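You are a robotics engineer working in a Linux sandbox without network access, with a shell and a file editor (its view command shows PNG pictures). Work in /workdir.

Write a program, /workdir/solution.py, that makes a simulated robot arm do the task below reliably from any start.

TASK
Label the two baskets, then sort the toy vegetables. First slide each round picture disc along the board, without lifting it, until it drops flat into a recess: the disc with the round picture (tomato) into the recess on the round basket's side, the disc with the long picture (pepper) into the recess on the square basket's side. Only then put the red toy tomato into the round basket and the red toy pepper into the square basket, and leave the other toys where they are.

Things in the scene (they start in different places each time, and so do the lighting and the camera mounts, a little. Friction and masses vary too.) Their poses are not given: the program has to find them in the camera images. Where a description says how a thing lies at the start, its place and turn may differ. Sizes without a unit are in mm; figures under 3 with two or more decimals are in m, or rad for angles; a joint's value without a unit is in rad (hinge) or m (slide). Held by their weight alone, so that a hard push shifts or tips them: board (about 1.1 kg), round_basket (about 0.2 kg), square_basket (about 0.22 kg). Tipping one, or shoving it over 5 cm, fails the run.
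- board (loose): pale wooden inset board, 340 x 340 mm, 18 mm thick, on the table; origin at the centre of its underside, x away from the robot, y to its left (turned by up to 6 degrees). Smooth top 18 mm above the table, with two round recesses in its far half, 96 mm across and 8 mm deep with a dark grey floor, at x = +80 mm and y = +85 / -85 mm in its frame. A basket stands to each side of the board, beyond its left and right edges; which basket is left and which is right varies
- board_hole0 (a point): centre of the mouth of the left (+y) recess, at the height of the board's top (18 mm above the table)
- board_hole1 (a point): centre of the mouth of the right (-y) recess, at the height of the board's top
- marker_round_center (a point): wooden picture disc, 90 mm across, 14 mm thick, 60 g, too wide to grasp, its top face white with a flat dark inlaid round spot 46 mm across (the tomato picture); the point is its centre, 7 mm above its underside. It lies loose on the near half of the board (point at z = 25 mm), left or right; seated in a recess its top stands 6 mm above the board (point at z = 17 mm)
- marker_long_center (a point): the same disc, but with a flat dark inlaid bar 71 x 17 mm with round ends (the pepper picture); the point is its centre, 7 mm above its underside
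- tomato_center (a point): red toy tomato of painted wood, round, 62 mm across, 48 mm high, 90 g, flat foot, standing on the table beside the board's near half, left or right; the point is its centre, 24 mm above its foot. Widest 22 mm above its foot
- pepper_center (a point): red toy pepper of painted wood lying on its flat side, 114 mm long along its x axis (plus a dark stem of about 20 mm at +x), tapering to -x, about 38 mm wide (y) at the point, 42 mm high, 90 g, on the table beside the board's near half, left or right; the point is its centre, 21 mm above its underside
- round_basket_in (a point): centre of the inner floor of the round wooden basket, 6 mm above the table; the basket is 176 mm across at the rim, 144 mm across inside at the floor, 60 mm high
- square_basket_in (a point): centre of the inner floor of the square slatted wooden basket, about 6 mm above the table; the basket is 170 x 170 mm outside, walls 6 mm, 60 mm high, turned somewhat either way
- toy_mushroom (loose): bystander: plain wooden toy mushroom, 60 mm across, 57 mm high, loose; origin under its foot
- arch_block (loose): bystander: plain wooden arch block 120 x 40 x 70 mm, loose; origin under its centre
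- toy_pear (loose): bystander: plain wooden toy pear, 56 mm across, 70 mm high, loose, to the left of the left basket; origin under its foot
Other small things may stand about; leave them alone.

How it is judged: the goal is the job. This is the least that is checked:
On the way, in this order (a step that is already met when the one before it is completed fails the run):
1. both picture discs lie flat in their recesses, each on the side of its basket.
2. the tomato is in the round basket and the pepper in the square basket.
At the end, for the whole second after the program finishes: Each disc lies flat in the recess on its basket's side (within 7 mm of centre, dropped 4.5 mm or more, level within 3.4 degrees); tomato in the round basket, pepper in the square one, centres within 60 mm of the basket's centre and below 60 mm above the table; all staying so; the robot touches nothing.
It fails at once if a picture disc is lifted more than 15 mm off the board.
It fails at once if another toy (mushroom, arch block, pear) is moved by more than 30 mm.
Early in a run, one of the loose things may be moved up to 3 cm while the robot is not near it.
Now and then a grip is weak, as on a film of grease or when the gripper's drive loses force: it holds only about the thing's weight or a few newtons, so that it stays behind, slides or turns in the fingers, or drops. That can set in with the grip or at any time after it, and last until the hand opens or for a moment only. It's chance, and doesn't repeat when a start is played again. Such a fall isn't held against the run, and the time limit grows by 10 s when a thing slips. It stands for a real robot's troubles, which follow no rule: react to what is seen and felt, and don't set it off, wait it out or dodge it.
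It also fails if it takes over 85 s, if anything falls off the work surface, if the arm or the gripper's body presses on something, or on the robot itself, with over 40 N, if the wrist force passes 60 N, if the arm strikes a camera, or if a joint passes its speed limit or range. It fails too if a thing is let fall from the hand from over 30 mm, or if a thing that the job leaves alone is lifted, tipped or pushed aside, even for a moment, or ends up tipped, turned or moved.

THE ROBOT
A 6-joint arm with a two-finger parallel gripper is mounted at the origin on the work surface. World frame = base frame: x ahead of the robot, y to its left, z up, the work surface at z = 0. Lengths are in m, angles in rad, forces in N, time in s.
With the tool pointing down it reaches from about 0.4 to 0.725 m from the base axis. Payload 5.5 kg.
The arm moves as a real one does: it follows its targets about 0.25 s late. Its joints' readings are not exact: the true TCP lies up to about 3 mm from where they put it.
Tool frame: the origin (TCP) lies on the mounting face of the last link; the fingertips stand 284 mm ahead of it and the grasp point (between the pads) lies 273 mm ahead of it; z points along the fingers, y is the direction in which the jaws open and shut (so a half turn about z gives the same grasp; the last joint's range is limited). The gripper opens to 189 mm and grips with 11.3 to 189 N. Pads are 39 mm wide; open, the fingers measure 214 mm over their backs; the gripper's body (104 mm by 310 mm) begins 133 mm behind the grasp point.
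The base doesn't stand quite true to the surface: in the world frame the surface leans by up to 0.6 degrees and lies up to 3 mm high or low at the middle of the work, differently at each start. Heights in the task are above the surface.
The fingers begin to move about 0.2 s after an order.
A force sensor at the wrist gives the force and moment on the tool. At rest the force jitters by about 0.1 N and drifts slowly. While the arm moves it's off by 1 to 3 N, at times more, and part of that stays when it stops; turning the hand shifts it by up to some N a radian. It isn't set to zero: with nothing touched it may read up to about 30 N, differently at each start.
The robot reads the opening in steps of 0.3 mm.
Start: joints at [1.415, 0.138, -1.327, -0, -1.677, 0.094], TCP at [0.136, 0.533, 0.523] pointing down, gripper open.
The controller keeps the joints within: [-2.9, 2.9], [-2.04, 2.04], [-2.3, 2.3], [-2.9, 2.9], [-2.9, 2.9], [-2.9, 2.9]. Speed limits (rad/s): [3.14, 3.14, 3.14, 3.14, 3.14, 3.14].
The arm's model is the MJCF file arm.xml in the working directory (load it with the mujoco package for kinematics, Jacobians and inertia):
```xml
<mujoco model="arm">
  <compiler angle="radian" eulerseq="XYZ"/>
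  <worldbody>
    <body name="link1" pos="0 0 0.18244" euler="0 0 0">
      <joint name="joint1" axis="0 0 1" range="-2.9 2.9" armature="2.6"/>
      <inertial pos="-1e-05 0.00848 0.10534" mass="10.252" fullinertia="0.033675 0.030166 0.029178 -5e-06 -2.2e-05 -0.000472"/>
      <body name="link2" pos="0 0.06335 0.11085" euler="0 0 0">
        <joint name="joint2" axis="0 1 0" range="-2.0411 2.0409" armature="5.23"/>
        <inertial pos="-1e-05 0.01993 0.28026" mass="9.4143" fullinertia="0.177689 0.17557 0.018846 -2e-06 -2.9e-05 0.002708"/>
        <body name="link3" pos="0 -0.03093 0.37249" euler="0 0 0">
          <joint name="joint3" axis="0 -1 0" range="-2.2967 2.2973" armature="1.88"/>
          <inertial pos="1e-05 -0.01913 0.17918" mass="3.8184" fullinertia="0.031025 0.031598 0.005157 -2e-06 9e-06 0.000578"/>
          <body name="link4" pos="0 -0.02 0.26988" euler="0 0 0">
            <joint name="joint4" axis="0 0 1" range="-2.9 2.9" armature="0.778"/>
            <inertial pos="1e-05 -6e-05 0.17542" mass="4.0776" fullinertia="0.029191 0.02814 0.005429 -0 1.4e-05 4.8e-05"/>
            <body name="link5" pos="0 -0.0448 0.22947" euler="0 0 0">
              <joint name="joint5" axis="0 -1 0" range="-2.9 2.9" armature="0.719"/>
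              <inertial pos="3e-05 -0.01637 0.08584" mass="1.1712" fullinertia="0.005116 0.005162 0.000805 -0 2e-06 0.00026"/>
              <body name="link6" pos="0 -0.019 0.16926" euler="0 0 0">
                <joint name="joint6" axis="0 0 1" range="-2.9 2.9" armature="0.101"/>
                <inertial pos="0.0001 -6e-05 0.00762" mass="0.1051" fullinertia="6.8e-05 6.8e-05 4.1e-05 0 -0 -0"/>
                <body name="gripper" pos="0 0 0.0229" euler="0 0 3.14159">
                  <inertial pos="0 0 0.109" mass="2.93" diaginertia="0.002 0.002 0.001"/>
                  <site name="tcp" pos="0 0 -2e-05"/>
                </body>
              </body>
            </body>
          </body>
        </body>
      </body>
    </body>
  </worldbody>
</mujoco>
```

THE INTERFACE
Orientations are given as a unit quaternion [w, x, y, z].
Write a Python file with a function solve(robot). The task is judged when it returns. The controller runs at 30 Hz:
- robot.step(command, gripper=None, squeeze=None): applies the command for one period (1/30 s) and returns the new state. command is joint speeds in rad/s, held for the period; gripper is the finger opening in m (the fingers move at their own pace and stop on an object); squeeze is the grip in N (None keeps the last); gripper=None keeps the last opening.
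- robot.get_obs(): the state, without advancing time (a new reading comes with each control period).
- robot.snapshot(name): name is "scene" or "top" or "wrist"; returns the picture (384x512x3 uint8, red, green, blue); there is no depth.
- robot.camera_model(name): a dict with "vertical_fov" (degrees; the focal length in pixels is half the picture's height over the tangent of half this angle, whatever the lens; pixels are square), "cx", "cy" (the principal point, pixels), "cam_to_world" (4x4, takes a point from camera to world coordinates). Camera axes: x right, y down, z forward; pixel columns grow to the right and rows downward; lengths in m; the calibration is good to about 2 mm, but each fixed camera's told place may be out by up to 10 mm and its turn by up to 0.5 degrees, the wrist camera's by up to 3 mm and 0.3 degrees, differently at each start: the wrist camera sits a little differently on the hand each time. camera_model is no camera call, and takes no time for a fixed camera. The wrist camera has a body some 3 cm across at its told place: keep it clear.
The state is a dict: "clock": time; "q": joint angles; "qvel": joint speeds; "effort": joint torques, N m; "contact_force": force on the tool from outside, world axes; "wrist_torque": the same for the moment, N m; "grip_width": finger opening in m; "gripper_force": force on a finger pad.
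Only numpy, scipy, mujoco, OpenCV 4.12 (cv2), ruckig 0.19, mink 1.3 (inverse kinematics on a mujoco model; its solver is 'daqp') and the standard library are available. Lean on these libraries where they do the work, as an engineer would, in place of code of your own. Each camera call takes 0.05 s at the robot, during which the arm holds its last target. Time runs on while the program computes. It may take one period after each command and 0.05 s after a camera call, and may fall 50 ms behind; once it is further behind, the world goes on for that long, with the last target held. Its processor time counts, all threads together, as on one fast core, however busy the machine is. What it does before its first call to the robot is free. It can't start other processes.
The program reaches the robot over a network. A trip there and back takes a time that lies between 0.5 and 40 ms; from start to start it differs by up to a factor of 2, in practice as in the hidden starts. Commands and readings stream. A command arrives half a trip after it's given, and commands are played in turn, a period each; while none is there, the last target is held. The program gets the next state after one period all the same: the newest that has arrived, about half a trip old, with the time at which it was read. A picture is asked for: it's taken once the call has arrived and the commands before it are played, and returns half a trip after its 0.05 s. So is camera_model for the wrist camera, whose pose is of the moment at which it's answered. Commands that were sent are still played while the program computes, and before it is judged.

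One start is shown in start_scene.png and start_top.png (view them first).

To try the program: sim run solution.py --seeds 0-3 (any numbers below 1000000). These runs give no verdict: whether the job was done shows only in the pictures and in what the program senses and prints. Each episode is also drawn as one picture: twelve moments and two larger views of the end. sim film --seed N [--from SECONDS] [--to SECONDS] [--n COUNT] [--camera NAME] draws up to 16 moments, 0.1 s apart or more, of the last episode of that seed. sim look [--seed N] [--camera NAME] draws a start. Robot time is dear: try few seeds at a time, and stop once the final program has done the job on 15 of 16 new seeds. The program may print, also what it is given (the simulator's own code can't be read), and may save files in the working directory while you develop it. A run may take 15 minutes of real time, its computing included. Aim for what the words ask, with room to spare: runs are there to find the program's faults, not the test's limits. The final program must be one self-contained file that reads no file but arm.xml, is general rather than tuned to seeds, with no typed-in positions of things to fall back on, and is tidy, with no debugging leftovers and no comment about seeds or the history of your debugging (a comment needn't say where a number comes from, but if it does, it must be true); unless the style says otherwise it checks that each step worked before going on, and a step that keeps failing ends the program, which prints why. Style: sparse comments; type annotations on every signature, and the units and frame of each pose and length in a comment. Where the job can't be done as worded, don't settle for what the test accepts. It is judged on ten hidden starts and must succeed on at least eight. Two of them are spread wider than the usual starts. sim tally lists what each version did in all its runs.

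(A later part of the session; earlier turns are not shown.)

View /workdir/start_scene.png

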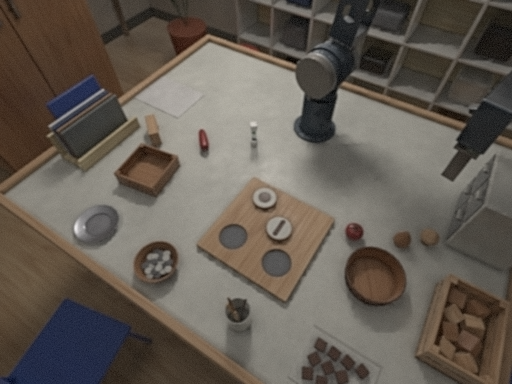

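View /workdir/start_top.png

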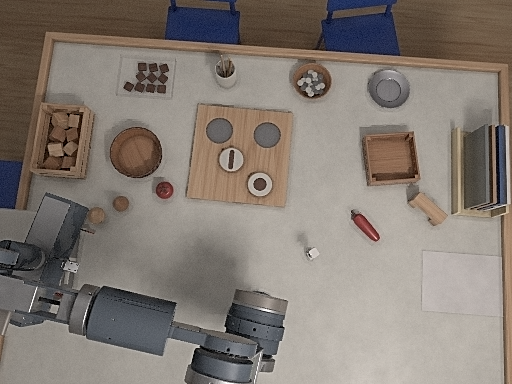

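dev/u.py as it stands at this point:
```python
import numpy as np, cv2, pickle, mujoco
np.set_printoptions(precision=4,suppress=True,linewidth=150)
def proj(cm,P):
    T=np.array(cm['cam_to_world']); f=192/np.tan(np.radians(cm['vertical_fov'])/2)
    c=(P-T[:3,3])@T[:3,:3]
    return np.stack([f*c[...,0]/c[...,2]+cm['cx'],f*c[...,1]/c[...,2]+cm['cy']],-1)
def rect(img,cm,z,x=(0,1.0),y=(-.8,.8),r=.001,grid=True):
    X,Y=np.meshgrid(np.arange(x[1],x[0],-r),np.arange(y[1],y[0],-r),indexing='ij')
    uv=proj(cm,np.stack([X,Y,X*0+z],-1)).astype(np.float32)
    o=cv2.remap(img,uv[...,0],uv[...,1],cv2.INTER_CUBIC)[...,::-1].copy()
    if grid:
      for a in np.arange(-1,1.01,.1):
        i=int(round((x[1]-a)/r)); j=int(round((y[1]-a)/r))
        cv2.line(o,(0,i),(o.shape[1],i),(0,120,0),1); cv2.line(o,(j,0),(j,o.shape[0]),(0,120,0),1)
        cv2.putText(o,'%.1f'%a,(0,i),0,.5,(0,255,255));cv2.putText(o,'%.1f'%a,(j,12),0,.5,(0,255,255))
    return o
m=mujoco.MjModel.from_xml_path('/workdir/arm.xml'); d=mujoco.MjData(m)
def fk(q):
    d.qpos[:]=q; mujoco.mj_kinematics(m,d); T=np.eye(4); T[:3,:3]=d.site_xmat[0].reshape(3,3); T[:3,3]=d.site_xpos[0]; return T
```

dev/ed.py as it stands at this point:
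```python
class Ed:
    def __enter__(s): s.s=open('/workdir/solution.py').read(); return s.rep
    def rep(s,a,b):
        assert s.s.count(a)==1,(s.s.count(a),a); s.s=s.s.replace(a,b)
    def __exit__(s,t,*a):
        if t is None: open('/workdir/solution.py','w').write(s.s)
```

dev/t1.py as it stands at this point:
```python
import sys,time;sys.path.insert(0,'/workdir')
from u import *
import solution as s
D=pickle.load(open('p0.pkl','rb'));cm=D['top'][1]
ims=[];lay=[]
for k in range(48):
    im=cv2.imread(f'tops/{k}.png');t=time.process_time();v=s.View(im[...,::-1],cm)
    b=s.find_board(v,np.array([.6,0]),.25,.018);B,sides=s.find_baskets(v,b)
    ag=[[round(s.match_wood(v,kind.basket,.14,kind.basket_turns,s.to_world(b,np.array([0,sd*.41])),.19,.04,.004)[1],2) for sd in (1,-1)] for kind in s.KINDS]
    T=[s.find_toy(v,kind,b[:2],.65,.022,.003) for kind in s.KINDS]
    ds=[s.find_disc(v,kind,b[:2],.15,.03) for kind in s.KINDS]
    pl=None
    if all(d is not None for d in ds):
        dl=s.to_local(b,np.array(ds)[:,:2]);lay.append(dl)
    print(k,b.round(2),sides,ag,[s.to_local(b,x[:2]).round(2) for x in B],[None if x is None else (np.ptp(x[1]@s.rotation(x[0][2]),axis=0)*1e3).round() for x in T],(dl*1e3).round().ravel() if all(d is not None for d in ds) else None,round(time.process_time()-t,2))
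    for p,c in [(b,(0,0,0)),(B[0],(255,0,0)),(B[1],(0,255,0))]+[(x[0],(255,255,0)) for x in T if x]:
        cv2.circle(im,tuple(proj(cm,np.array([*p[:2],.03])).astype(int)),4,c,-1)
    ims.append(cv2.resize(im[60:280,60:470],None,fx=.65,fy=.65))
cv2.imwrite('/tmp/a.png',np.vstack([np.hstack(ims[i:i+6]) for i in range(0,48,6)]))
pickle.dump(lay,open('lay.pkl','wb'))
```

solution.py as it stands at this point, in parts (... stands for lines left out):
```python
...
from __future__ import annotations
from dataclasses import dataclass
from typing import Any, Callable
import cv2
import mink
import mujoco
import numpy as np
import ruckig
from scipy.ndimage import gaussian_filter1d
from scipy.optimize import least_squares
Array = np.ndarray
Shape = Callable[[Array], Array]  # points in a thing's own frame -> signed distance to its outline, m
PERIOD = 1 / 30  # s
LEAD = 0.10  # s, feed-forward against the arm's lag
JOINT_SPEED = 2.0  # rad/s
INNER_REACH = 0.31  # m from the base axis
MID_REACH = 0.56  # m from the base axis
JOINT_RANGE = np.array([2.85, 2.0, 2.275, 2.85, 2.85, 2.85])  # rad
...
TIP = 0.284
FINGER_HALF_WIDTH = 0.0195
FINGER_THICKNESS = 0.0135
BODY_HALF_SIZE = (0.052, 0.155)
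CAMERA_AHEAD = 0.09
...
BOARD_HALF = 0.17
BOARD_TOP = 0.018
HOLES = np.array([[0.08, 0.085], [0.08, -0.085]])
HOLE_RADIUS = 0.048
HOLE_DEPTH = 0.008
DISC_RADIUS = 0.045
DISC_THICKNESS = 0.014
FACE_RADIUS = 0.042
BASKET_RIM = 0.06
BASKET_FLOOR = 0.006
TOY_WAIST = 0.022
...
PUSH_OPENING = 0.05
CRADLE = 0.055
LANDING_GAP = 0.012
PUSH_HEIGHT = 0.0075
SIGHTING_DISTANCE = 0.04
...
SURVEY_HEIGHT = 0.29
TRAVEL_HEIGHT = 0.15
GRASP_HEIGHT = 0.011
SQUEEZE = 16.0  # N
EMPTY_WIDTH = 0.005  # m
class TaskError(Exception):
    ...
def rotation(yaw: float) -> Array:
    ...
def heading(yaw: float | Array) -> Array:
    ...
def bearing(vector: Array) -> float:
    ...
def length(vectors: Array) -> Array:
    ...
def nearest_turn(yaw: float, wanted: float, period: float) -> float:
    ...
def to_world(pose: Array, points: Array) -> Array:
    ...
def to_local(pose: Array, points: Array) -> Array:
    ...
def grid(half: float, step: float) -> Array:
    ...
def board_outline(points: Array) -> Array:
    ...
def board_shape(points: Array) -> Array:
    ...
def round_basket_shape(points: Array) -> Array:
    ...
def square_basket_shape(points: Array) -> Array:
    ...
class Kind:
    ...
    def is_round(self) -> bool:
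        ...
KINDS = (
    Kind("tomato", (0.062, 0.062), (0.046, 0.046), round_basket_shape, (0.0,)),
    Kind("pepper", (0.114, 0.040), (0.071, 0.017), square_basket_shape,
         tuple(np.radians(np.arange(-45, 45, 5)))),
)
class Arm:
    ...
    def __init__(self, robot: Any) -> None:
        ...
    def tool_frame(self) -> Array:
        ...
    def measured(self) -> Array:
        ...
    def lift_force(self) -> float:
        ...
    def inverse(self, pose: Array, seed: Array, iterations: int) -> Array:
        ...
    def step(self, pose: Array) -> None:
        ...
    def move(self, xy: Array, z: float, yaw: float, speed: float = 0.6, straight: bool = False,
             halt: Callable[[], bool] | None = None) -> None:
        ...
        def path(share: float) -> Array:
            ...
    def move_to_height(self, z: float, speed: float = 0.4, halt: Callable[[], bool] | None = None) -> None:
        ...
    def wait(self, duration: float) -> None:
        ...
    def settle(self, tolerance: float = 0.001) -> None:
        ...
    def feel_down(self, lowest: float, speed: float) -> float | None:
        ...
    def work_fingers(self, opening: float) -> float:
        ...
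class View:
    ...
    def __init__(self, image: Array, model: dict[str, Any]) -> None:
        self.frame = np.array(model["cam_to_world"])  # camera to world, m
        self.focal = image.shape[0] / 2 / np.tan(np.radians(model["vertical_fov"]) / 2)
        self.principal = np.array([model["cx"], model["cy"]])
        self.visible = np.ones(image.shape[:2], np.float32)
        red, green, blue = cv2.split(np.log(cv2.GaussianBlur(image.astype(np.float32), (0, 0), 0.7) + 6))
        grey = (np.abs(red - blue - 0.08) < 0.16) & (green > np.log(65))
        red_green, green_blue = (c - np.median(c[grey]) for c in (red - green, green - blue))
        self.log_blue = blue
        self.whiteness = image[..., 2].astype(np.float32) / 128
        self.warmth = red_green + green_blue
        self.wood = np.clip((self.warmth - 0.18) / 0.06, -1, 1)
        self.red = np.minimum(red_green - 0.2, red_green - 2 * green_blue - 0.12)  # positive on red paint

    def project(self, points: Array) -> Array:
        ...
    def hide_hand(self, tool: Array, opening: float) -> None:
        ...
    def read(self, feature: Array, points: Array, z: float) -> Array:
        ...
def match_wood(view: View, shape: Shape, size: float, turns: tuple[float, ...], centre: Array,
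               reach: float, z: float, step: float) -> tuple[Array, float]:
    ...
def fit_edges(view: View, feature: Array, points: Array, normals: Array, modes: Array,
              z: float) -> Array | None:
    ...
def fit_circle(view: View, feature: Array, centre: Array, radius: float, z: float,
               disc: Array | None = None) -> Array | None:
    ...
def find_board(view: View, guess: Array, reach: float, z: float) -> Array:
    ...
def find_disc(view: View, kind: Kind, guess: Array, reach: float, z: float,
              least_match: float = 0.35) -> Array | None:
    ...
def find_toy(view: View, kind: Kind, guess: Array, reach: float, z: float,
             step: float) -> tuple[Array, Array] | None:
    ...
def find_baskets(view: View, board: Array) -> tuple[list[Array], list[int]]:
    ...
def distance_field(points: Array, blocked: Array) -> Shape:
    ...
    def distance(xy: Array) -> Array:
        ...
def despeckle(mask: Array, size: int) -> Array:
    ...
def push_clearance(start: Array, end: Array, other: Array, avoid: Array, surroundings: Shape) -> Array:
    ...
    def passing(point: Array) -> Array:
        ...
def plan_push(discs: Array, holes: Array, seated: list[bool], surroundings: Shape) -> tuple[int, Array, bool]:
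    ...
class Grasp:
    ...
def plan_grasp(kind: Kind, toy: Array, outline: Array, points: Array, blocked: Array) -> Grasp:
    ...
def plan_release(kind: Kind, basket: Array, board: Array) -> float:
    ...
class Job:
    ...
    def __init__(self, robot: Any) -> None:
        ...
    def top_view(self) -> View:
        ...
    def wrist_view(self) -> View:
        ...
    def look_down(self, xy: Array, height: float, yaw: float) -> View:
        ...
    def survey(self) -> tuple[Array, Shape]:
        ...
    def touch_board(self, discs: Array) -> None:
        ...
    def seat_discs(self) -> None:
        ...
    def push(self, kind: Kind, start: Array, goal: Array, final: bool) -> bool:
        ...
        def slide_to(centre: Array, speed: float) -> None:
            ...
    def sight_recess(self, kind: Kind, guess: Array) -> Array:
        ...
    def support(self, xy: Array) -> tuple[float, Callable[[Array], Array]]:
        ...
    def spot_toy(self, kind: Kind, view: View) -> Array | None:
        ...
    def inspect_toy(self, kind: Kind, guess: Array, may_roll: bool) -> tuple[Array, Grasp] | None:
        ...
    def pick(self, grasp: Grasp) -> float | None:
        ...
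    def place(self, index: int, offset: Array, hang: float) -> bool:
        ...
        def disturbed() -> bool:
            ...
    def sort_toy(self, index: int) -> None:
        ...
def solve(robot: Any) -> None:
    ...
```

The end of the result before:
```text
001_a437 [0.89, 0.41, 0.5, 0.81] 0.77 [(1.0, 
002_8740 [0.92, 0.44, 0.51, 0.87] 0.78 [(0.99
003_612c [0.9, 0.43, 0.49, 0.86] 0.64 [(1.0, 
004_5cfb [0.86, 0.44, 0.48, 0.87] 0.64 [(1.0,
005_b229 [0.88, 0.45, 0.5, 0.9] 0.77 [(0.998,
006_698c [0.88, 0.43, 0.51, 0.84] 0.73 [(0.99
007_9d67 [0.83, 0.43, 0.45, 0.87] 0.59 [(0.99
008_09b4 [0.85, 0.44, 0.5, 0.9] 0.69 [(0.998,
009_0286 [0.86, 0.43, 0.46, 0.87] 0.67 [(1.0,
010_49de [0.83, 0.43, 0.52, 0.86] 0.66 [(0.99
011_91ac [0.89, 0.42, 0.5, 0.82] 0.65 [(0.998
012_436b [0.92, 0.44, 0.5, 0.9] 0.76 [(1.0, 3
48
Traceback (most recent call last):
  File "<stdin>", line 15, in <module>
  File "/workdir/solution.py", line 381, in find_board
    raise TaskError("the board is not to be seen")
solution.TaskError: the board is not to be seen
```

```bash
cd /workdir/dev; cat > t7.py <<'E'
import sys,glob;sys.path.insert(0,'/workdir')
from u import *
import solution as s
bad=n=0
for f in sorted(glob.glob('runs/*'))[1:13]:
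  R=pickle.load(open(f,'rb'))
  for g in [(1,1,1),(.6,.6,.6),(1.25,1.25,1.25),(1.06,1,.94),(.94,1,1.06)]:
    t=lambda im:np.clip(im*np.array(g),0,255).astype(np.uint8)
    res=[]
    try:
      v=s.View(t(R['snaps'][0][0]),R['snaps'][0][1]);b=s.find_board(v,np.array([.56,0]),.25,.018);B,sd=s.find_baskets(v,b)
      res=[sd]+[s.find_toy(v,k,b[:2],.65,.022,.003) is not None for k in s.KINDS]
      for im,cm,o in R['snaps'][1:]:
        F=fk(o['q'])
        if F[2,3]>.55:
          v=s.View(t(im),cm);v.hide_hand(F,o['grip_width']);b=s.find_board(v,b[:2],.07,.018);res+=[s.find_disc(v,k,b[:2],.15,.028,.55) is not None for k in s.KINDS]
        elif F[2,3]>.4 and o['gripper_force']<1 and o['grip_width']>.01:
          v=s.View(t(im),cm);v.hide_hand(F,o['grip_width']);res+=[any(s.find_toy(v,k,v.frame[:2,3],.08,.024,.001) is not None for k in s.KINDS)]
    except s.TaskError as e: res.append(str(e))
    if g==(1,1,1):ref=res
    n+=1
    if res!=ref or not all(res): bad+=1;print(f,g,res)
print(n,bad)
for f in sorted(glob.glob('runs/*'))[1:13]:
  R=pickle.load(open(f,'rb'));im=R['snaps'][1][0].astype(float)+6;w=np.log(im[...,0]/im[...,2]);print(np.median(w[40:150,230:300]).round(2),np.percentile(w[:200],15).round(2),end=' | ')
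E
python t7.py; wc ../solution.py
```

```text
runs/002_8740.pkl (0.94, 1, 1.06) [[0, 1], True, True, 'the board is not to be seen']
runs/012_436b.pkl (0.94, 1, 1.06) [[0, 1], True, True, 'the board is not to be seen']
60 2
0.36 0.07 | 0.27 0.02 | 0.32 0.05 | 0.3 0.04 | 0.3 0.04 | 0.3 0.06 | 0.34 0.07 | 0.3 0.04 | 0.31 0.06 | 0.31 0.06 | 0.29 0.04 | 0.35 0.02 |   851  5019 42436 ../solution.py
```

```bash
cd /workdir/dev; python - <<'E'
from ed import Ed
with Ed() as rep:
    rep('''        grey = (np.abs(red - blue - 0.08) < 0.16) & (green > np.log(65))
''','''        lit = green > np.percentile(green, 75) - 0.5
        grey = lit & (red - blue < np.percentile((red - blue)[lit], 10) + 0.1)
''')
E
python - <<'E'
import sys,glob;sys.path.insert(0,'/workdir')
from u import *
import solution as s
for f in sorted(glob.glob('runs/*'))[1:13]:
  R=pickle.load(open(f,'rb'));o_=[]
  for im,cm,o in R['snaps']:
    v=s.View(im,cm);w=v.warmth[:200] if cm['cam_to_world'][2][3]<1 else v.warmth[90:260,80:430]
    h=np.histogram(w,np.arange(.06,.3,.02))[0];o_.append(h/w.size)
  print(f[5:13],(np.mean(o_[1:],0)*1e3).round().astype(int),'top',(o_[0]*1e3).round().astype(int))
print(np.arange(.07,.29,.02))
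E
python t7.py
```

```text
001_a437 [ 5  4  4  4  4  4  7  9 11 30 71] top [11  8  8  6  5  6  7  8  8  9 15]
002_8740 [  6   4   4   4   4   5  10  15  36  92 111] top [12  9  7  6  8 10 12 17 30 56 46]
003_612c [  5   4   4   4   4   6   9  14  29  62 100] top [11  9  7  6  7  9  9 11 11 20 35]
004_5cfb [ 7  6  6  6  8 12 18 43 97 94 47] top [11 10  6  6 11 13 12 17 28 44 37]
005_b229 [  5   4   4   3   4   4   5   9  22  67 103] top [11  9  7  6  6  6  8 10 11 21 30]
006_698c [ 5  4  5  7  9  8 11 21 67 91 77] top [11  7  7  7  7 10 10 12 13 23 41]
007_9d67 [ 5  4  4  6 10  8 10 18 40 68 91] top [12  8  7  6  6  7 10 11 10 17 32]
008_09b4 [ 5  5  4  4  4  4  5  9 20 56 98] top [12  8  8  7  5  7 11 13 14 14 38]
009_0286 [  5   4   4   5   7  10  14  24  66 121  78] top [12  8  7  6  6 11 12 11 15 28 46]
010_49de [ 5  4  5  7  9  9  8 15 65 98 77] top [12  9  9  8 10 12 13 15 19 47 51]
011_91ac [  6   5   5   5   6  10  16  19  38  88 101] top [11  8  7  6  6  8 10  9  9 13 33]
012_436b [ 5  4  3  3  4  4  5  7  9  9 14] top [11  9  7  6  5  5  6  8  7 10  9]
[0.07 0.09 0.11 0.13 0.15 0.17 0.19 0.21 0.23 0.25 0.27]
60 0
0.36 0.07 | 0.27 0.02 | 0.32 0.05 | 0.3 0.04 | 0.3 0.04 | 0.3 0.06 | 0.34 0.07 | 0.3 0.04 | 0.31 0.06 | 0.31 0.06 | 0.29 0.04 | 0.35 0.02 |
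```

```bash
cd /workdir/dev; sed -i 's/self.warmth - 0.18/self.warmth - 0.13/' ../solution.py; python t7.py | head -3; python t1.py | awk '{print $1,$0}' | grep -o '\[[01], [01]\] \[\[[^a]*\]\]' | python -c "
import sys
m=[]
for l in sys.stdin:
    a=eval(l[7:]);m.append(abs(a[0][0]+a[1][1]-a[0][1]-a[1][0]))
print(len(m),min(m))"; sed -n '1,/^class Job/p' ../solution.py; awk 'length>120' ../solution.py
```

```text
60 0
0.36 0.07 | 0.27 0.02 | 0.32 0.05 | 0.3 0.04 | 0.3 0.04 | 0.3 0.06 | 0.34 0.07 | 0.3 0.04 | 0.31 0.06 | 0.31 0.06 | 0.29 0.04 | 0.35 0.02 | 48 0.31999999999999995
"""Slide two picture discs into their recesses, then sort two toy vegetables into baskets.

Lengths are in m, angles in rad, forces in N and times in s. Points are in the world frame
unless a comment says otherwise. A flat pose is (x, y, yaw). A hand pose is (x, y, z, yaw) of
the point between the fingertips, with the tool pointing down and yaw the heading of its x axis.
"""
from __future__ import annotations

from dataclasses import dataclass
from typing import Any, Callable

import cv2
import mink
import mujoco
import numpy as np
import ruckig
from scipy.ndimage import gaussian_filter1d
from scipy.optimize import least_squares

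Array = np.ndarray
Shape = Callable[[Array], Array]  # points in a thing's own frame -> signed distance to its outline, m

PERIOD = 1 / 30  # s
LEAD = 0.10  # s, feed-forward against the arm's lag
JOINT_SPEED = 2.0  # rad/s
INNER_REACH = 0.31  # m from the base axis
MID_REACH = 0.56  # m from the base axis
JOINT_RANGE = np.array([2.85, 2.0, 2.275, 2.85, 2.85, 2.85])  # rad

# The hand, m in the tool frame.
TIP = 0.284
FINGER_HALF_WIDTH = 0.0195
FINGER_THICKNESS = 0.0135
BODY_HALF_SIZE = (0.052, 0.155)
CAMERA_AHEAD = 0.09

# The things, m; heights are above the table and HOLES is in the board's frame.
BOARD_HALF = 0.17
BOARD_TOP = 0.018
HOLES = np.array([[0.08, 0.085], [0.08, -0.085]])
HOLE_RADIUS = 0.048
HOLE_DEPTH = 0.008
DISC_RADIUS = 0.045
DISC_THICKNESS = 0.014
FACE_RADIUS = 0.042
BASKET_RIM = 0.06
BASKET_FLOOR = 0.006
TOY_WAIST = 0.022

# Pushing, m: the half-open fingers cradle the disc, whose centre is then CRADLE ahead of the hand.
PUSH_OPENING = 0.05
CRADLE = 0.055
LANDING_GAP = 0.012
PUSH_HEIGHT = 0.0075
SIGHTING_DISTANCE = 0.04

# Fingertip heights above the table, m.
SURVEY_HEIGHT = 0.29
TRAVEL_HEIGHT = 0.15
GRASP_HEIGHT = 0.011

SQUEEZE = 16.0  # N
EMPTY_WIDTH = 0.005  # m


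class TaskError(Exception):
    """A step failed in a way that ends the job."""


def rotation(yaw: float) -> Array:
    return np.array([[np.cos(yaw), -np.sin(yaw)], [np.sin(yaw), np.cos(yaw)]])


def heading(yaw: float | Array) -> Array:
    return np.stack([np.cos(yaw), np.sin(yaw)], axis=-1)


def bearing(vector: Array) -> float:
    return float(np.arctan2(vector[1], vector[0]))


def length(vectors: Array) -> Array:
    return np.linalg.norm(vectors, axis=-1)


def nearest_turn(yaw: float, wanted: float, period: float) -> float:
    """The angle closest to `wanted` that equals `yaw` modulo `period`."""
    return wanted + (yaw - wanted + period / 2) % period - period / 2


def to_world(pose: Array, points: Array) -> Array:
    return points @ rotation(pose[-1]).T + pose[:2]


def to_local(pose: Array, points: Array) -> Array:
    return (points - pose[:2]) @ rotation(pose[-1])


def grid(half: float, step: float) -> Array:
    """Square array of (x, y) points about the origin, m; x grows with the row."""
    count = round(half / step)
    axis = np.arange(-count, count + 1) * step
    return np.stack(np.meshgrid(axis, axis, indexing="ij"), axis=-1)


def board_outline(points: Array) -> Array:
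    return np.abs(points).max(axis=-1) - BOARD_HALF


def board_shape(points: Array) -> Array:
    holes = np.minimum(length(points - HOLES[0]), length(points - HOLES[1])) - HOLE_RADIUS
    return np.maximum(board_outline(points), -holes)


def round_basket_shape(points: Array) -> Array:
    return length(points) - 0.088


def square_basket_shape(points: Array) -> Array:
    return np.abs(points).max(axis=-1) - 0.085


@dataclass(frozen=True)
class Kind:
    """A vegetable with its picture and its basket."""
    name: str
    size: tuple[float, float]  # length and width of the toy's red body, m
    picture: tuple[float, float]  # length and width of the dark inlay, m
    basket: Shape
    basket_turns: tuple[float, ...]  # rad, the turns to search

    @property
    def is_round(self) -> bool:
        return self.size[0] == self.size[1]


KINDS = (
    Kind("tomato", (0.062, 0.062), (0.046, 0.046), round_basket_shape, (0.0,)),
    Kind("pepper", (0.114, 0.040), (0.071, 0.017), square_basket_shape,
         tuple(np.radians(np.arange(-45, 45, 5)))),
)


# ---------------------------------------------------------------- motion

class Arm:
    """Cartesian moves of the downward-pointing hand."""

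    def __init__(self, robot: Any) -> None:
        self.robot = robot
        self.configuration = mink.Configuration(mujoco.MjModel.from_xml_path("arm.xml"))
        self.task = mink.FrameTask("tcp", "site", position_cost=1.0, orientation_cost=1.0)
        self.state = robot.get_obs()
        self.joints = np.array(self.state["q"])  # rad, as commanded
        self.target = self.measured()  # hand pose, as commanded
        self.opening: float | None = None  # m, as commanded
        self.emptied_at: Array | None = None  # (x, y) at which the fingers closed on nothing

    def tool_frame(self) -> Array:
        """4x4 tool-to-world transform by the joint readings, m."""
        self.configuration.update(np.array(self.state["q"]))
        return self.configuration.get_transform_frame_to_world("tcp", "site").as_matrix()

    def measured(self) -> Array:
        """Hand pose by the joint readings."""
        frame = self.tool_frame()
        return np.append(frame[:3, 3] + TIP * frame[:3, 2], bearing(frame[:, 0]))

    def lift_force(self) -> float:
        return float(self.state["contact_force"][2])

    def inverse(self, pose: Array, seed: Array, iterations: int) -> Array:
        """Joint angles for a hand pose, starting from the angles `seed`."""
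        frame = np.diag([1.0, -1.0, -1.0, 1.0])
        frame[:2, :2] = rotation(pose[3]) @ frame[:2, :2]
        frame[:3, 3] = pose[:3] + [0.0, 0.0, TIP]
        self.task.set_target(mink.SE3.from_matrix(frame))
        self.configuration.update(seed)
        for _ in range(iterations):
            step = mink.solve_ik(self.configuration, [self.task], 1.0, "daqp", damping=1e-6)
            self.configuration.integrate_inplace(step, 1.0)
        return self.configuration.q.copy()

    def step(self, pose: Array) -> None:
        """Command a hand pose for one period."""
        speeds = (self.inverse(pose, self.joints, 2) - self.joints) / PERIOD
        speeds /= max(1.0, np.abs(speeds).max() / (1.3 * JOINT_SPEED))
        self.state = self.robot.step(speeds, gripper=self.opening, squeeze=SQUEEZE)
        self.joints = self.joints + speeds * PERIOD
        self.target = pose
        if self.emptied_at is None and self.state["grip_width"] < EMPTY_WIDTH:
            self.emptied_at = self.measured()[:2]

    def move(self, xy: Array, z: float, yaw: float, speed: float = 0.6, straight: bool = False,
             halt: Callable[[], bool] | None = None) -> None:
        """Go to a hand pose at up to `speed` m/s, in an arc about the base unless `straight`.

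        Once `halt` holds, the hand stops and rises a little instead.
        """
        start = self.target
        end = np.array([*xy, z, nearest_turn(yaw, bearing(xy), 2 * np.pi)])
        polar = np.array([[length(pose[:2]), bearing(pose)] for pose in (start, end)])

        def path(share: float) -> Array:
            pose = start + share * (end - start)
            if not straight:
                radius, angle = polar[0] + share * (polar[1] - polar[0])
                pose[:2] = radius * heading(angle)
            return pose

        poses = np.array([path(share) for share in np.linspace(0, 1, 7)])
        joints = [self.joints]
        for pose in poses[1:]:
            joints.append(self.inverse(pose, joints[-1], 3))
        if (np.abs(joints) > JOINT_RANGE).any() or length(self.task.compute_error(self.configuration)) > 0.002:
            raise TaskError(f"the hand cannot reach {end.round(3)}")
        distance = max(length(np.diff(poses[:, :3], axis=0)).sum(), 1e-4)
        turn = max(np.abs(np.diff(joints, axis=0)).max() * (len(poses) - 1), 1e-4)

        limits = ruckig.InputParameter(1)
        limits.current_position, limits.target_position = [0.0], [1.0]
        limits.max_velocity = [min(speed / distance, JOINT_SPEED / turn)]
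        limits.max_acceleration = [min(min(1.5, 4 * speed) / distance, 5.0 / turn)]
        limits.max_jerk = [6 * limits.max_acceleration[0]]
        profile = ruckig.Trajectory(1)
        ruckig.Ruckig(1).calculate(limits, profile)
        for time in np.arange(PERIOD, profile.duration + PERIOD, PERIOD):
            share, rate, _ = profile.at_time(min(time, profile.duration))
            self.step(path(min(share[0] + LEAD * rate[0], 1.0)))
            if halt is not None and halt():
                self.target = np.array([*self.target[:2], self.measured()[2] + 0.015, self.target[3]])
                self.wait(0.5)
                return

    def move_to_height(self, z: float, speed: float = 0.4, halt: Callable[[], bool] | None = None) -> None:
        self.move(self.target[:2], z, self.target[3], speed, halt=halt)

    def wait(self, duration: float) -> None:
        for _ in range(round(duration / PERIOD)):
            self.step(self.target)

    def settle(self, tolerance: float = 0.001) -> None:
        """Wait, for up to a second, until the hand is within `tolerance` m of its target."""
        for _ in range(30):
            error = self.measured() - self.target
            error[3] = 0.15 * nearest_turn(error[3], 0.0, 2 * np.pi)
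            if length(error) < tolerance:
                return
            self.step(self.target)

    def feel_down(self, lowest: float, speed: float) -> float | None:
        """Lower the hand until it touches and ease off; the fingertip z at the touch, if any."""
        self.settle()
        forces = []
        for _ in range(4):
            self.step(self.target)
            forces.append(self.lift_force())
        while self.measured()[2] > lowest and self.target[2] > lowest - 0.01:
            self.step(self.target - [0.0, 0.0, speed * PERIOD, 0.0])
            if self.lift_force() - np.mean(forces) > 3.0:
                touch = float(self.measured()[2])
                for z in (touch + 0.003, touch + 0.003, touch + 0.001):
                    self.step(np.array([*self.target[:2], z, self.target[3]]))
                return touch
        return None

    def work_fingers(self, opening: float) -> float:
        """Order an opening and wait for the fingers to stop; the opening reached, m."""
        self.opening = opening
        self.wait(0.3)
        widths = []
        for _ in range(45):
            self.step(self.target)
            widths.append(self.state["grip_width"])
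            if len(widths) > 3 and np.ptp(widths[-4:]) < 0.001:
                break
        return float(widths[-1])


# ---------------------------------------------------------------- vision

class View:
    """One picture as colour features that can be read at points of the world."""

    def __init__(self, image: Array, model: dict[str, Any]) -> None:
        self.frame = np.array(model["cam_to_world"])  # camera to world, m
        self.focal = image.shape[0] / 2 / np.tan(np.radians(model["vertical_fov"]) / 2)
        self.principal = np.array([model["cx"], model["cy"]])
        self.visible = np.ones(image.shape[:2], np.float32)
        red, green, blue = cv2.split(np.log(cv2.GaussianBlur(image.astype(np.float32), (0, 0), 0.7) + 6))
        lit = green > np.percentile(green, 75) - 0.5
        grey = lit & (red - blue < np.percentile((red - blue)[lit], 10) + 0.1)
        red_green, green_blue = (c - np.median(c[grey]) for c in (red - green, green - blue))
        self.log_blue = blue
        self.whiteness = image[..., 2].astype(np.float32) / 128
        self.warmth = red_green + green_blue
        self.wood = np.clip((self.warmth - 0.13) / 0.06, -1, 1)
        self.red = np.minimum(red_green - 0.2, red_green - 2 * green_blue - 0.12)  # positive on red paint

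    def project(self, points: Array) -> Array:
        """Pixels (column, row) of world points (x, y, z)."""
        local = (points - self.frame[:3, 3]) @ self.frame[:3, :3]
        return self.focal * local[..., :2] / local[..., 2:] + self.principal

    def hide_hand(self, tool: Array, opening: float) -> None:
        """Mark what the hand covers as unseen; `tool` is the 4x4 tool-to-world transform."""
        # Boxes as (half size in x, inner y, outer y, near z, far z), m in the tool frame.
        boxes = [(0.023, side * (opening / 2 - 0.004), side * (opening / 2 + thickness), near, far)
                 for side in (-1, 1) for thickness, near, far in ((0.018, 0.22, TIP), (0.028, 0.16, 0.23))]
        boxes.append((0.026, -0.2, 0.2, 0.11, 0.162))
        for half, inner, outer, near, far in boxes:
            corners = np.array([[x, y, z] for x in (-half, half) for y in (inner, outer) for z in (near, far)])
            pixels = self.project(corners @ tool[:3, :3].T + tool[:3, 3])
            cv2.fillConvexPoly(self.visible, cv2.convexHull(pixels.astype(np.int32)), 0.0)

    def read(self, feature: Array, points: Array, z: float) -> Array:
        """A feature's values at a 2-D array of (x, y) points at height z; NaN where unseen."""
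        pixels = self.project(np.dstack([points, np.full(points.shape[:2], z)])).astype(np.float32)
        values = cv2.remap(feature, pixels, None, cv2.INTER_LINEAR, borderMode=cv2.BORDER_REPLICATE)
        values[cv2.remap(self.visible, pixels, None, cv2.INTER_NEAREST) == 0] = np.nan
        return values


def match_wood(view: View, shape: Shape, size: float, turns: tuple[float, ...], centre: Array,
               reach: float, z: float, step: float) -> tuple[Array, float]:
    """Flat pose and agreement (up to 1) of a wooden shape of radius `size` within `reach` of `centre`."""
    points, local = grid(size + reach, step) + centre, grid(size, step)
    wood = view.read(view.wood, points, z)
    wood[view.read(view.red, points, z) > 0] = np.nan
    wood = np.nan_to_num(wood)
    best_pose, best_score, best_agreement = np.append(centre, 0.0), -np.inf, 0.0
    for turn in turns:
        distance = shape(local @ rotation(turn))
        template = np.where(np.abs(distance) < 0.016, -np.clip(distance / step, -1, 1), 0.15 * (distance < 0))
        scores = cv2.matchTemplate(wood, template.astype(np.float32), cv2.TM_CCORR)
        _, score, _, (column, row) = cv2.minMaxLoc(scores)
        if score > best_score:
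            seen = wood[row:row + len(local), column:column + len(local)] != 0
            best_pose = np.append(points[row, column] - local[0, 0], turn)
            best_score, best_agreement = score, score / max(np.abs(template[seen]).sum(), 1.0)
    return best_pose, float(best_agreement)


def fit_edges(view: View, feature: Array, points: Array, normals: Array, modes: Array,
              z: float) -> Array | None:
    """Amounts of `modes` (motions along the normals) that bring an outline onto a feature's first fall."""
    offsets = np.arange(-0.008, 0.008, 0.00025)
    profiles = view.read(feature, points[:, None] + offsets[None, :, None] * normals[:, None], z)
    falls = -gaussian_filter1d(np.nan_to_num(profiles), 1.5, axis=1, order=1, mode="nearest")
    good = np.isfinite(profiles).all(axis=1) & (falls.max(axis=1) > 0.008)
    if good.sum() < max(12, 0.3 * len(points)):
        return None
    falls = falls[good]
    peaks = (falls > 0.5 * falls.max(axis=1, keepdims=True)) & (falls >= np.roll(falls, -1, axis=1))
    found = offsets[peaks.argmax(axis=1)]
    fit = least_squares(lambda amounts: modes[good] @ amounts - found, np.zeros(modes.shape[1]),
                        jac=lambda _: modes[good].copy(), loss="soft_l1", f_scale=0.0003, gtol=None)
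    return fit.x if np.median(np.abs(fit.fun)) < 0.0015 else None


def fit_circle(view: View, feature: Array, centre: Array, radius: float, z: float,
               disc: Array | None = None) -> Array | None:
    """(x, y, radius) of a circular edge near the one given, leaving out the part under a `disc` (x, y)."""
    circle = np.append(centre, radius)
    for _ in range(2):
        normals = heading(np.linspace(0, 2 * np.pi, 90, endpoint=False))
        if disc is not None:
            normals = normals[length(circle[:2] + circle[2] * normals - disc) > DISC_RADIUS + 0.012]
        change = fit_edges(view, feature, circle[:2] + circle[2] * normals, normals,
                           np.column_stack([normals, np.ones(len(normals))]), z)
        if change is None:
            return None
        circle = circle + change
    return circle


def find_board(view: View, guess: Array, reach: float, z: float) -> Array:
    """Flat pose of the board, whose top is at height z, within `reach` of `guess` (x, y)."""
    turns = tuple(np.radians(np.arange(-12, 13, 2)))
    pose, agreement = match_wood(view, board_shape, 0.22, turns, guess, reach, z, 0.004)
    if agreement < 0.4:
        raise TaskError("the board is not to be seen")
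    sides = np.repeat(heading(np.arange(4) * np.pi / 2), 25, axis=0)
    along = np.tile(np.linspace(-0.155, 0.155, 25), 4)[:, None] * (sides @ rotation(np.pi / 2))
    spokes = heading(np.linspace(0, 2 * np.pi, 30, endpoint=False))
    points = np.vstack([BOARD_HALF * sides + along, *(hole + HOLE_RADIUS * spokes for hole in HOLES)])
    normals = np.vstack([sides, -spokes, -spokes])
    turning = points[:, 0] * normals[:, 1] - points[:, 1] * normals[:, 0]
    scaling = (points * normals).sum(axis=1)
    normals = normals @ rotation(pose[2]).T
    modes = np.column_stack([normals, turning, scaling, np.ones(len(points))])
    change = fit_edges(view, -view.warmth, to_world(pose, points), -normals, -modes, z)
    return pose if change is None else pose + change[:3]


def find_disc(view: View, kind: Kind, guess: Array, reach: float, z: float,
              least_match: float = 0.35) -> Array | None:
    """(x, y, radius) of the white face, at height z, of a picture disc within `reach` of `guess`."""
    step, size = 0.002, 0.052
    points, local = grid(size + reach, step) + guess, grid(size, step)
    blue = view.read(view.log_blue, points, z)
    unseen = np.isnan(blue)
    if unseen.all():
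        return None
    blue = np.maximum(blue - np.nanmedian(blue), -0.6)
    # A blank area would make the normalised correlation meaningless.
    blue[unseen] = np.random.default_rng(0).normal(0, 0.1, unseen.sum())
    half_bar, half_width = (kind.picture[0] - kind.picture[1]) / 2, kind.picture[1] / 2
    best, centre = least_match, None
    for turn in np.arange(0, np.pi, np.pi if kind.is_round else np.pi / 18):
        along, across = np.moveaxis(np.abs(local @ rotation(turn)), -1, 0)
        inlay = np.hypot(np.maximum(along - half_bar, 0), across) < half_width
        template = np.where(inlay, -1.0, length(local) < FACE_RADIUS).astype(np.float32)
        _, score, _, (column, row) = cv2.minMaxLoc(cv2.matchTemplate(blue, template, cv2.TM_CCOEFF_NORMED))
        if score > best:
            best, centre = score, points[row, column] - local[0, 0]
    return None if centre is None else fit_circle(view, view.whiteness, centre, FACE_RADIUS, z)


def find_toy(view: View, kind: Kind, guess: Array, reach: float, z: float,
             step: float) -> tuple[Array, Array] | None:
    """Flat pose and outline points of the red patch near `guess`, at height z, that is most like the toy."""
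    points = grid(reach, step) + guess
    red = (view.read(view.red, points, z) > 0).astype(np.uint8)
    red = cv2.morphologyEx(red, cv2.MORPH_OPEN, np.ones((2 * round(0.001 / step) + 1,) * 2, np.uint8))
    red = cv2.morphologyEx(red, cv2.MORPH_CLOSE, np.ones((2 * round(0.003 / step) + 1,) * 2, np.uint8))
    best, found = 0.35, None
    for contour in cv2.findContours(red, cv2.RETR_EXTERNAL, cv2.CHAIN_APPROX_SIMPLE)[0]:
        hull = cv2.convexHull(contour)
        moments = cv2.moments(hull)
        if moments["m00"] * step ** 2 < 0.001:
            continue
        yaw = 0.5 * np.arctan2(2 * moments["mu11"], moments["mu02"] - moments["mu20"])
        outline = points[hull[:, 0, 1], hull[:, 0, 0]]
        local = outline @ rotation(yaw)
        misfit = np.abs(np.log((np.ptp(local, axis=0) + step) / kind.size)).max()
        if misfit < best:
            centre = rotation(yaw) @ (local.min(axis=0) + local.max(axis=0)) / 2
            best, found = misfit, (np.append(centre, yaw), outline)
    return found


def find_baskets(view: View, board: Array) -> tuple[list[Array], list[int]]:
    """Flat pose of each kind's basket, and the index of the recess on its side."""
    matches = [[match_wood(view, kind.basket, 0.14, kind.basket_turns,
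                           to_world(board, np.array([0.0, side * 0.41])), 0.19, BASKET_RIM, 0.004)
                for side in (1, -1)] for kind in KINDS]
    sides = max(([0, 1], [1, 0]), key=lambda order: matches[0][order[0]][1] + matches[1][order[1]][1])
    poses, agreements = zip(*(matches[index][side] for index, side in enumerate(sides)))
    if min(agreements) < 0.4:
        raise TaskError("the two baskets are not to be seen")
    return list(poses), sides


# ---------------------------------------------------------------- planning

def distance_field(points: Array, blocked: Array) -> Shape:
    """Distance, m, from any (x, y) to the nearest of the grid `points` that is `blocked`."""
    step = points[1, 0, 0] - points[0, 0, 0]
    distances = cv2.distanceTransform((~blocked).astype(np.uint8), cv2.DIST_L2, 5) * step

    def distance(xy: Array) -> Array:
        cells = np.clip(np.rint((xy - points[0, 0]) / step).astype(int), 0, len(points) - 1)
        return distances[cells[..., 0], cells[..., 1]]

    return distance


def despeckle(mask: Array, size: int) -> Array:
    return cv2.morphologyEx(mask.astype(np.uint8), cv2.MORPH_OPEN, np.ones((size, size), np.uint8)) > 0


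def push_clearance(start: Array, end: Array, other: Array, avoid: Array, surroundings: Shape) -> Array:
    """Least clearance, m, of straight pushes past the other disc and the recesses `avoid` (board frame)."""
    travel = length(end - start)
    ahead = (end - start) / np.maximum(travel, 1e-6)[:, None]
    left = ahead @ rotation(np.pi / 2).T

    def passing(point: Array) -> Array:
        along, across = ((point - start) * ahead).sum(axis=1), ((point - start) * left).sum(axis=1)
        return np.where(along > 0, np.hypot(np.maximum(along - travel, 0), across), np.inf)

    rear, half_span = CRADLE + LANDING_GAP + FINGER_HALF_WIDTH, PUSH_OPENING / 2 + FINGER_THICKNESS
    along, across = ((other - start) * ahead).sum(axis=1), np.abs(((other - start) * left).sum(axis=1))
    along -= np.clip(along, -rear, travel - CRADLE + FINGER_HALF_WIDTH)
    fingers = np.hypot(along, np.maximum(across - half_span, 0)) - DISC_RADIUS
    landing = [surroundings(start - rear * ahead + side * half_span * left) - 0.005 for side in (-1, 0, 1)]
    clearance = np.min([passing(other) - 2 * DISC_RADIUS, fingers, *landing,
                        *(passing(hole) - HOLE_RADIUS - 0.005 for hole in avoid)], axis=0)
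    wrist_allows = ahead[:, 0] > np.cos(2.3)
    return np.where(wrist_allows, clearance, -np.inf)


def plan_push(discs: Array, holes: Array, seated: list[bool], surroundings: Shape) -> tuple[int, Array, bool]:
    """First push of a shortest sequence that seats both discs: (disc, goal, goal is its recess); board frame."""
    stops = grid(0.12, 0.015).reshape(-1, 2)
    stops = stops[length(stops[:, None] - HOLES).min(axis=1) > SIGHTING_DISTANCE + 0.03]
    for margin, detours in [(margin, count) for margin in (0.006, 0.002) for count in range(4)]:
        # Each row is a sequence so far: disc places, discs seated, cost, first push (disc, x, y, final).
        places, done, cost, first = discs[None], np.array([seated]), np.zeros(1), None
        for remaining in range(seated.count(False) + detours, 0, -1):
            options = []
            for disc, final in ((0, True), (1, True), (0, False), (1, False)):
                goals = holes[disc][None] if final else stops
                rows = np.flatnonzero(~done[:, disc] & (final | ((~done).sum(axis=1) < remaining)))
                rows, end = np.repeat(rows, len(goals)), np.tile(goals, (len(rows), 1))
                start = places[rows, disc]
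                avoid = holes[[1 - disc]] if final else holes
                clearance = push_clearance(start, end, places[rows, 1 - disc], avoid, surroundings)
                needed = margin if first is None else margin + 0.005
                fits = (clearance >= needed) & (final | (length(end - start) > 0.025))
                rows, start, end, clearance = rows[fits], start[fits], end[fits], clearance[fits]
                travel = length(end - start)
                ahead = (end - start) / travel[:, None]
                overhang = end[:, 0] - CRADLE * ahead[:, 0] + np.abs(ahead) @ BODY_HALF_SIZE - BOARD_HALF
                price = travel + 10 * np.maximum(0.025 - clearance, 0) + 3 * np.maximum(overhang, 0)
                new_places, new_done = places[rows], done[rows]
                new_places[:, disc], new_done[:, disc] = end, final
                push = np.column_stack([np.full(len(rows), disc), end, np.full(len(rows), final)])
                options.append((new_places, new_done, cost[rows] + price, push if first is None else first[rows]))
            columns = [np.concatenate(column) for column in zip(*options)]
            keep = np.argsort(columns[2])[:20000 if remaining <= 3 else 400]
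            places, done, cost, first = (column[keep] for column in columns)
        if len(first):
            return int(first[0, 0]), first[0, 1:3], bool(first[0, 3])
    raise TaskError("there is no way to slide the discs past each other")


@dataclass
class Grasp:
    xy: Array  # hand position, m
    yaw: float  # rad
    opening: float  # m, before closing
    clearance: float  # m, of the fingers on their way down
    tight_spot: Array  # (x, y) at which the fingers come closest to another thing, m


def plan_grasp(kind: Kind, toy: Array, outline: Array, points: Array, blocked: Array) -> Grasp:
    """The grasp with most room for the fingers; `blocked` marks the obstacles on the grid `points`."""
    step = points[1, 0, 0] - points[0, 0, 0]
    body = np.zeros(blocked.shape, np.uint8)
    cv2.fillConvexPoly(body, np.rint((outline - points[0, 0]) / step).astype(np.int32)[:, ::-1].copy(), 1)
    to_toy = distance_field(points, body > 0)
    to_others = distance_field(points, despeckle(blocked & (to_toy(points) > 0.004), 9))

    outward = bearing(toy)
    if kind.is_round:
        stances = [(outward + turn, 0.0) for turn in np.radians(np.arange(-90, 90, 10))]
    else:
        stances = [(nearest_turn(toy[2], outward, np.pi), shift) for shift in np.linspace(-0.024, 0.024, 9)]
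    footprint = np.array([[x, y] for x in np.linspace(-FINGER_HALF_WIDTH, FINGER_HALF_WIDTH, 11)
                          for y in np.linspace(0, FINGER_THICKNESS, 4)])
    best, best_score = None, -np.inf
    for yaw, shift in stances:
        xy = toy[:2] + shift * heading(yaw)
        width = np.ptp((outline @ rotation(yaw))[:, 1])
        for opening in width + np.arange(0.002, 0.028, 0.002):
            finger = footprint + [0.0, opening / 2]
            fingers = to_world(np.append(xy, yaw), np.vstack([finger, finger * [1, -1]]))
            room = to_others(fingers)
            clearance = min(room.min(), to_toy(fingers).min())
            score = (min(clearance, 0.012) + 0.1 * min(room.min(), 0.03) - 0.01 * (room == 0).mean()
                     - 0.1 * abs(shift) - 0.001 * abs(yaw - outward))
            if score > best_score:
                best, best_score = Grasp(xy, yaw, opening, clearance, fingers[room.argmin()]), score
    return best


def plan_release(kind: Kind, basket: Array, board: Array) -> float:
    """Hand yaw at a basket that keeps the gripper's body over the work area; a long toy goes in diagonally."""
    outward = bearing(basket)
    if kind.is_round:
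        yaws = outward + np.radians(np.arange(-90, 90, 10))
    else:
        yaws = np.array([nearest_turn(basket[2] + turn, outward, np.pi) for turn in (np.pi / 4, -np.pi / 4)])
    ahead = np.abs(heading(yaws))
    beyond_board = basket[0] + ahead @ BODY_HALF_SIZE - board[0] - BOARD_HALF
    beyond_basket = ahead[:, ::-1] @ BODY_HALF_SIZE - 0.11
    overhang = np.maximum(beyond_board, 0) + np.maximum(beyond_basket, 0)
    return float(yaws[np.argmin(overhang + 0.01 * np.abs(yaws - outward))])


# ---------------------------------------------------------------- the job

class Job:
```

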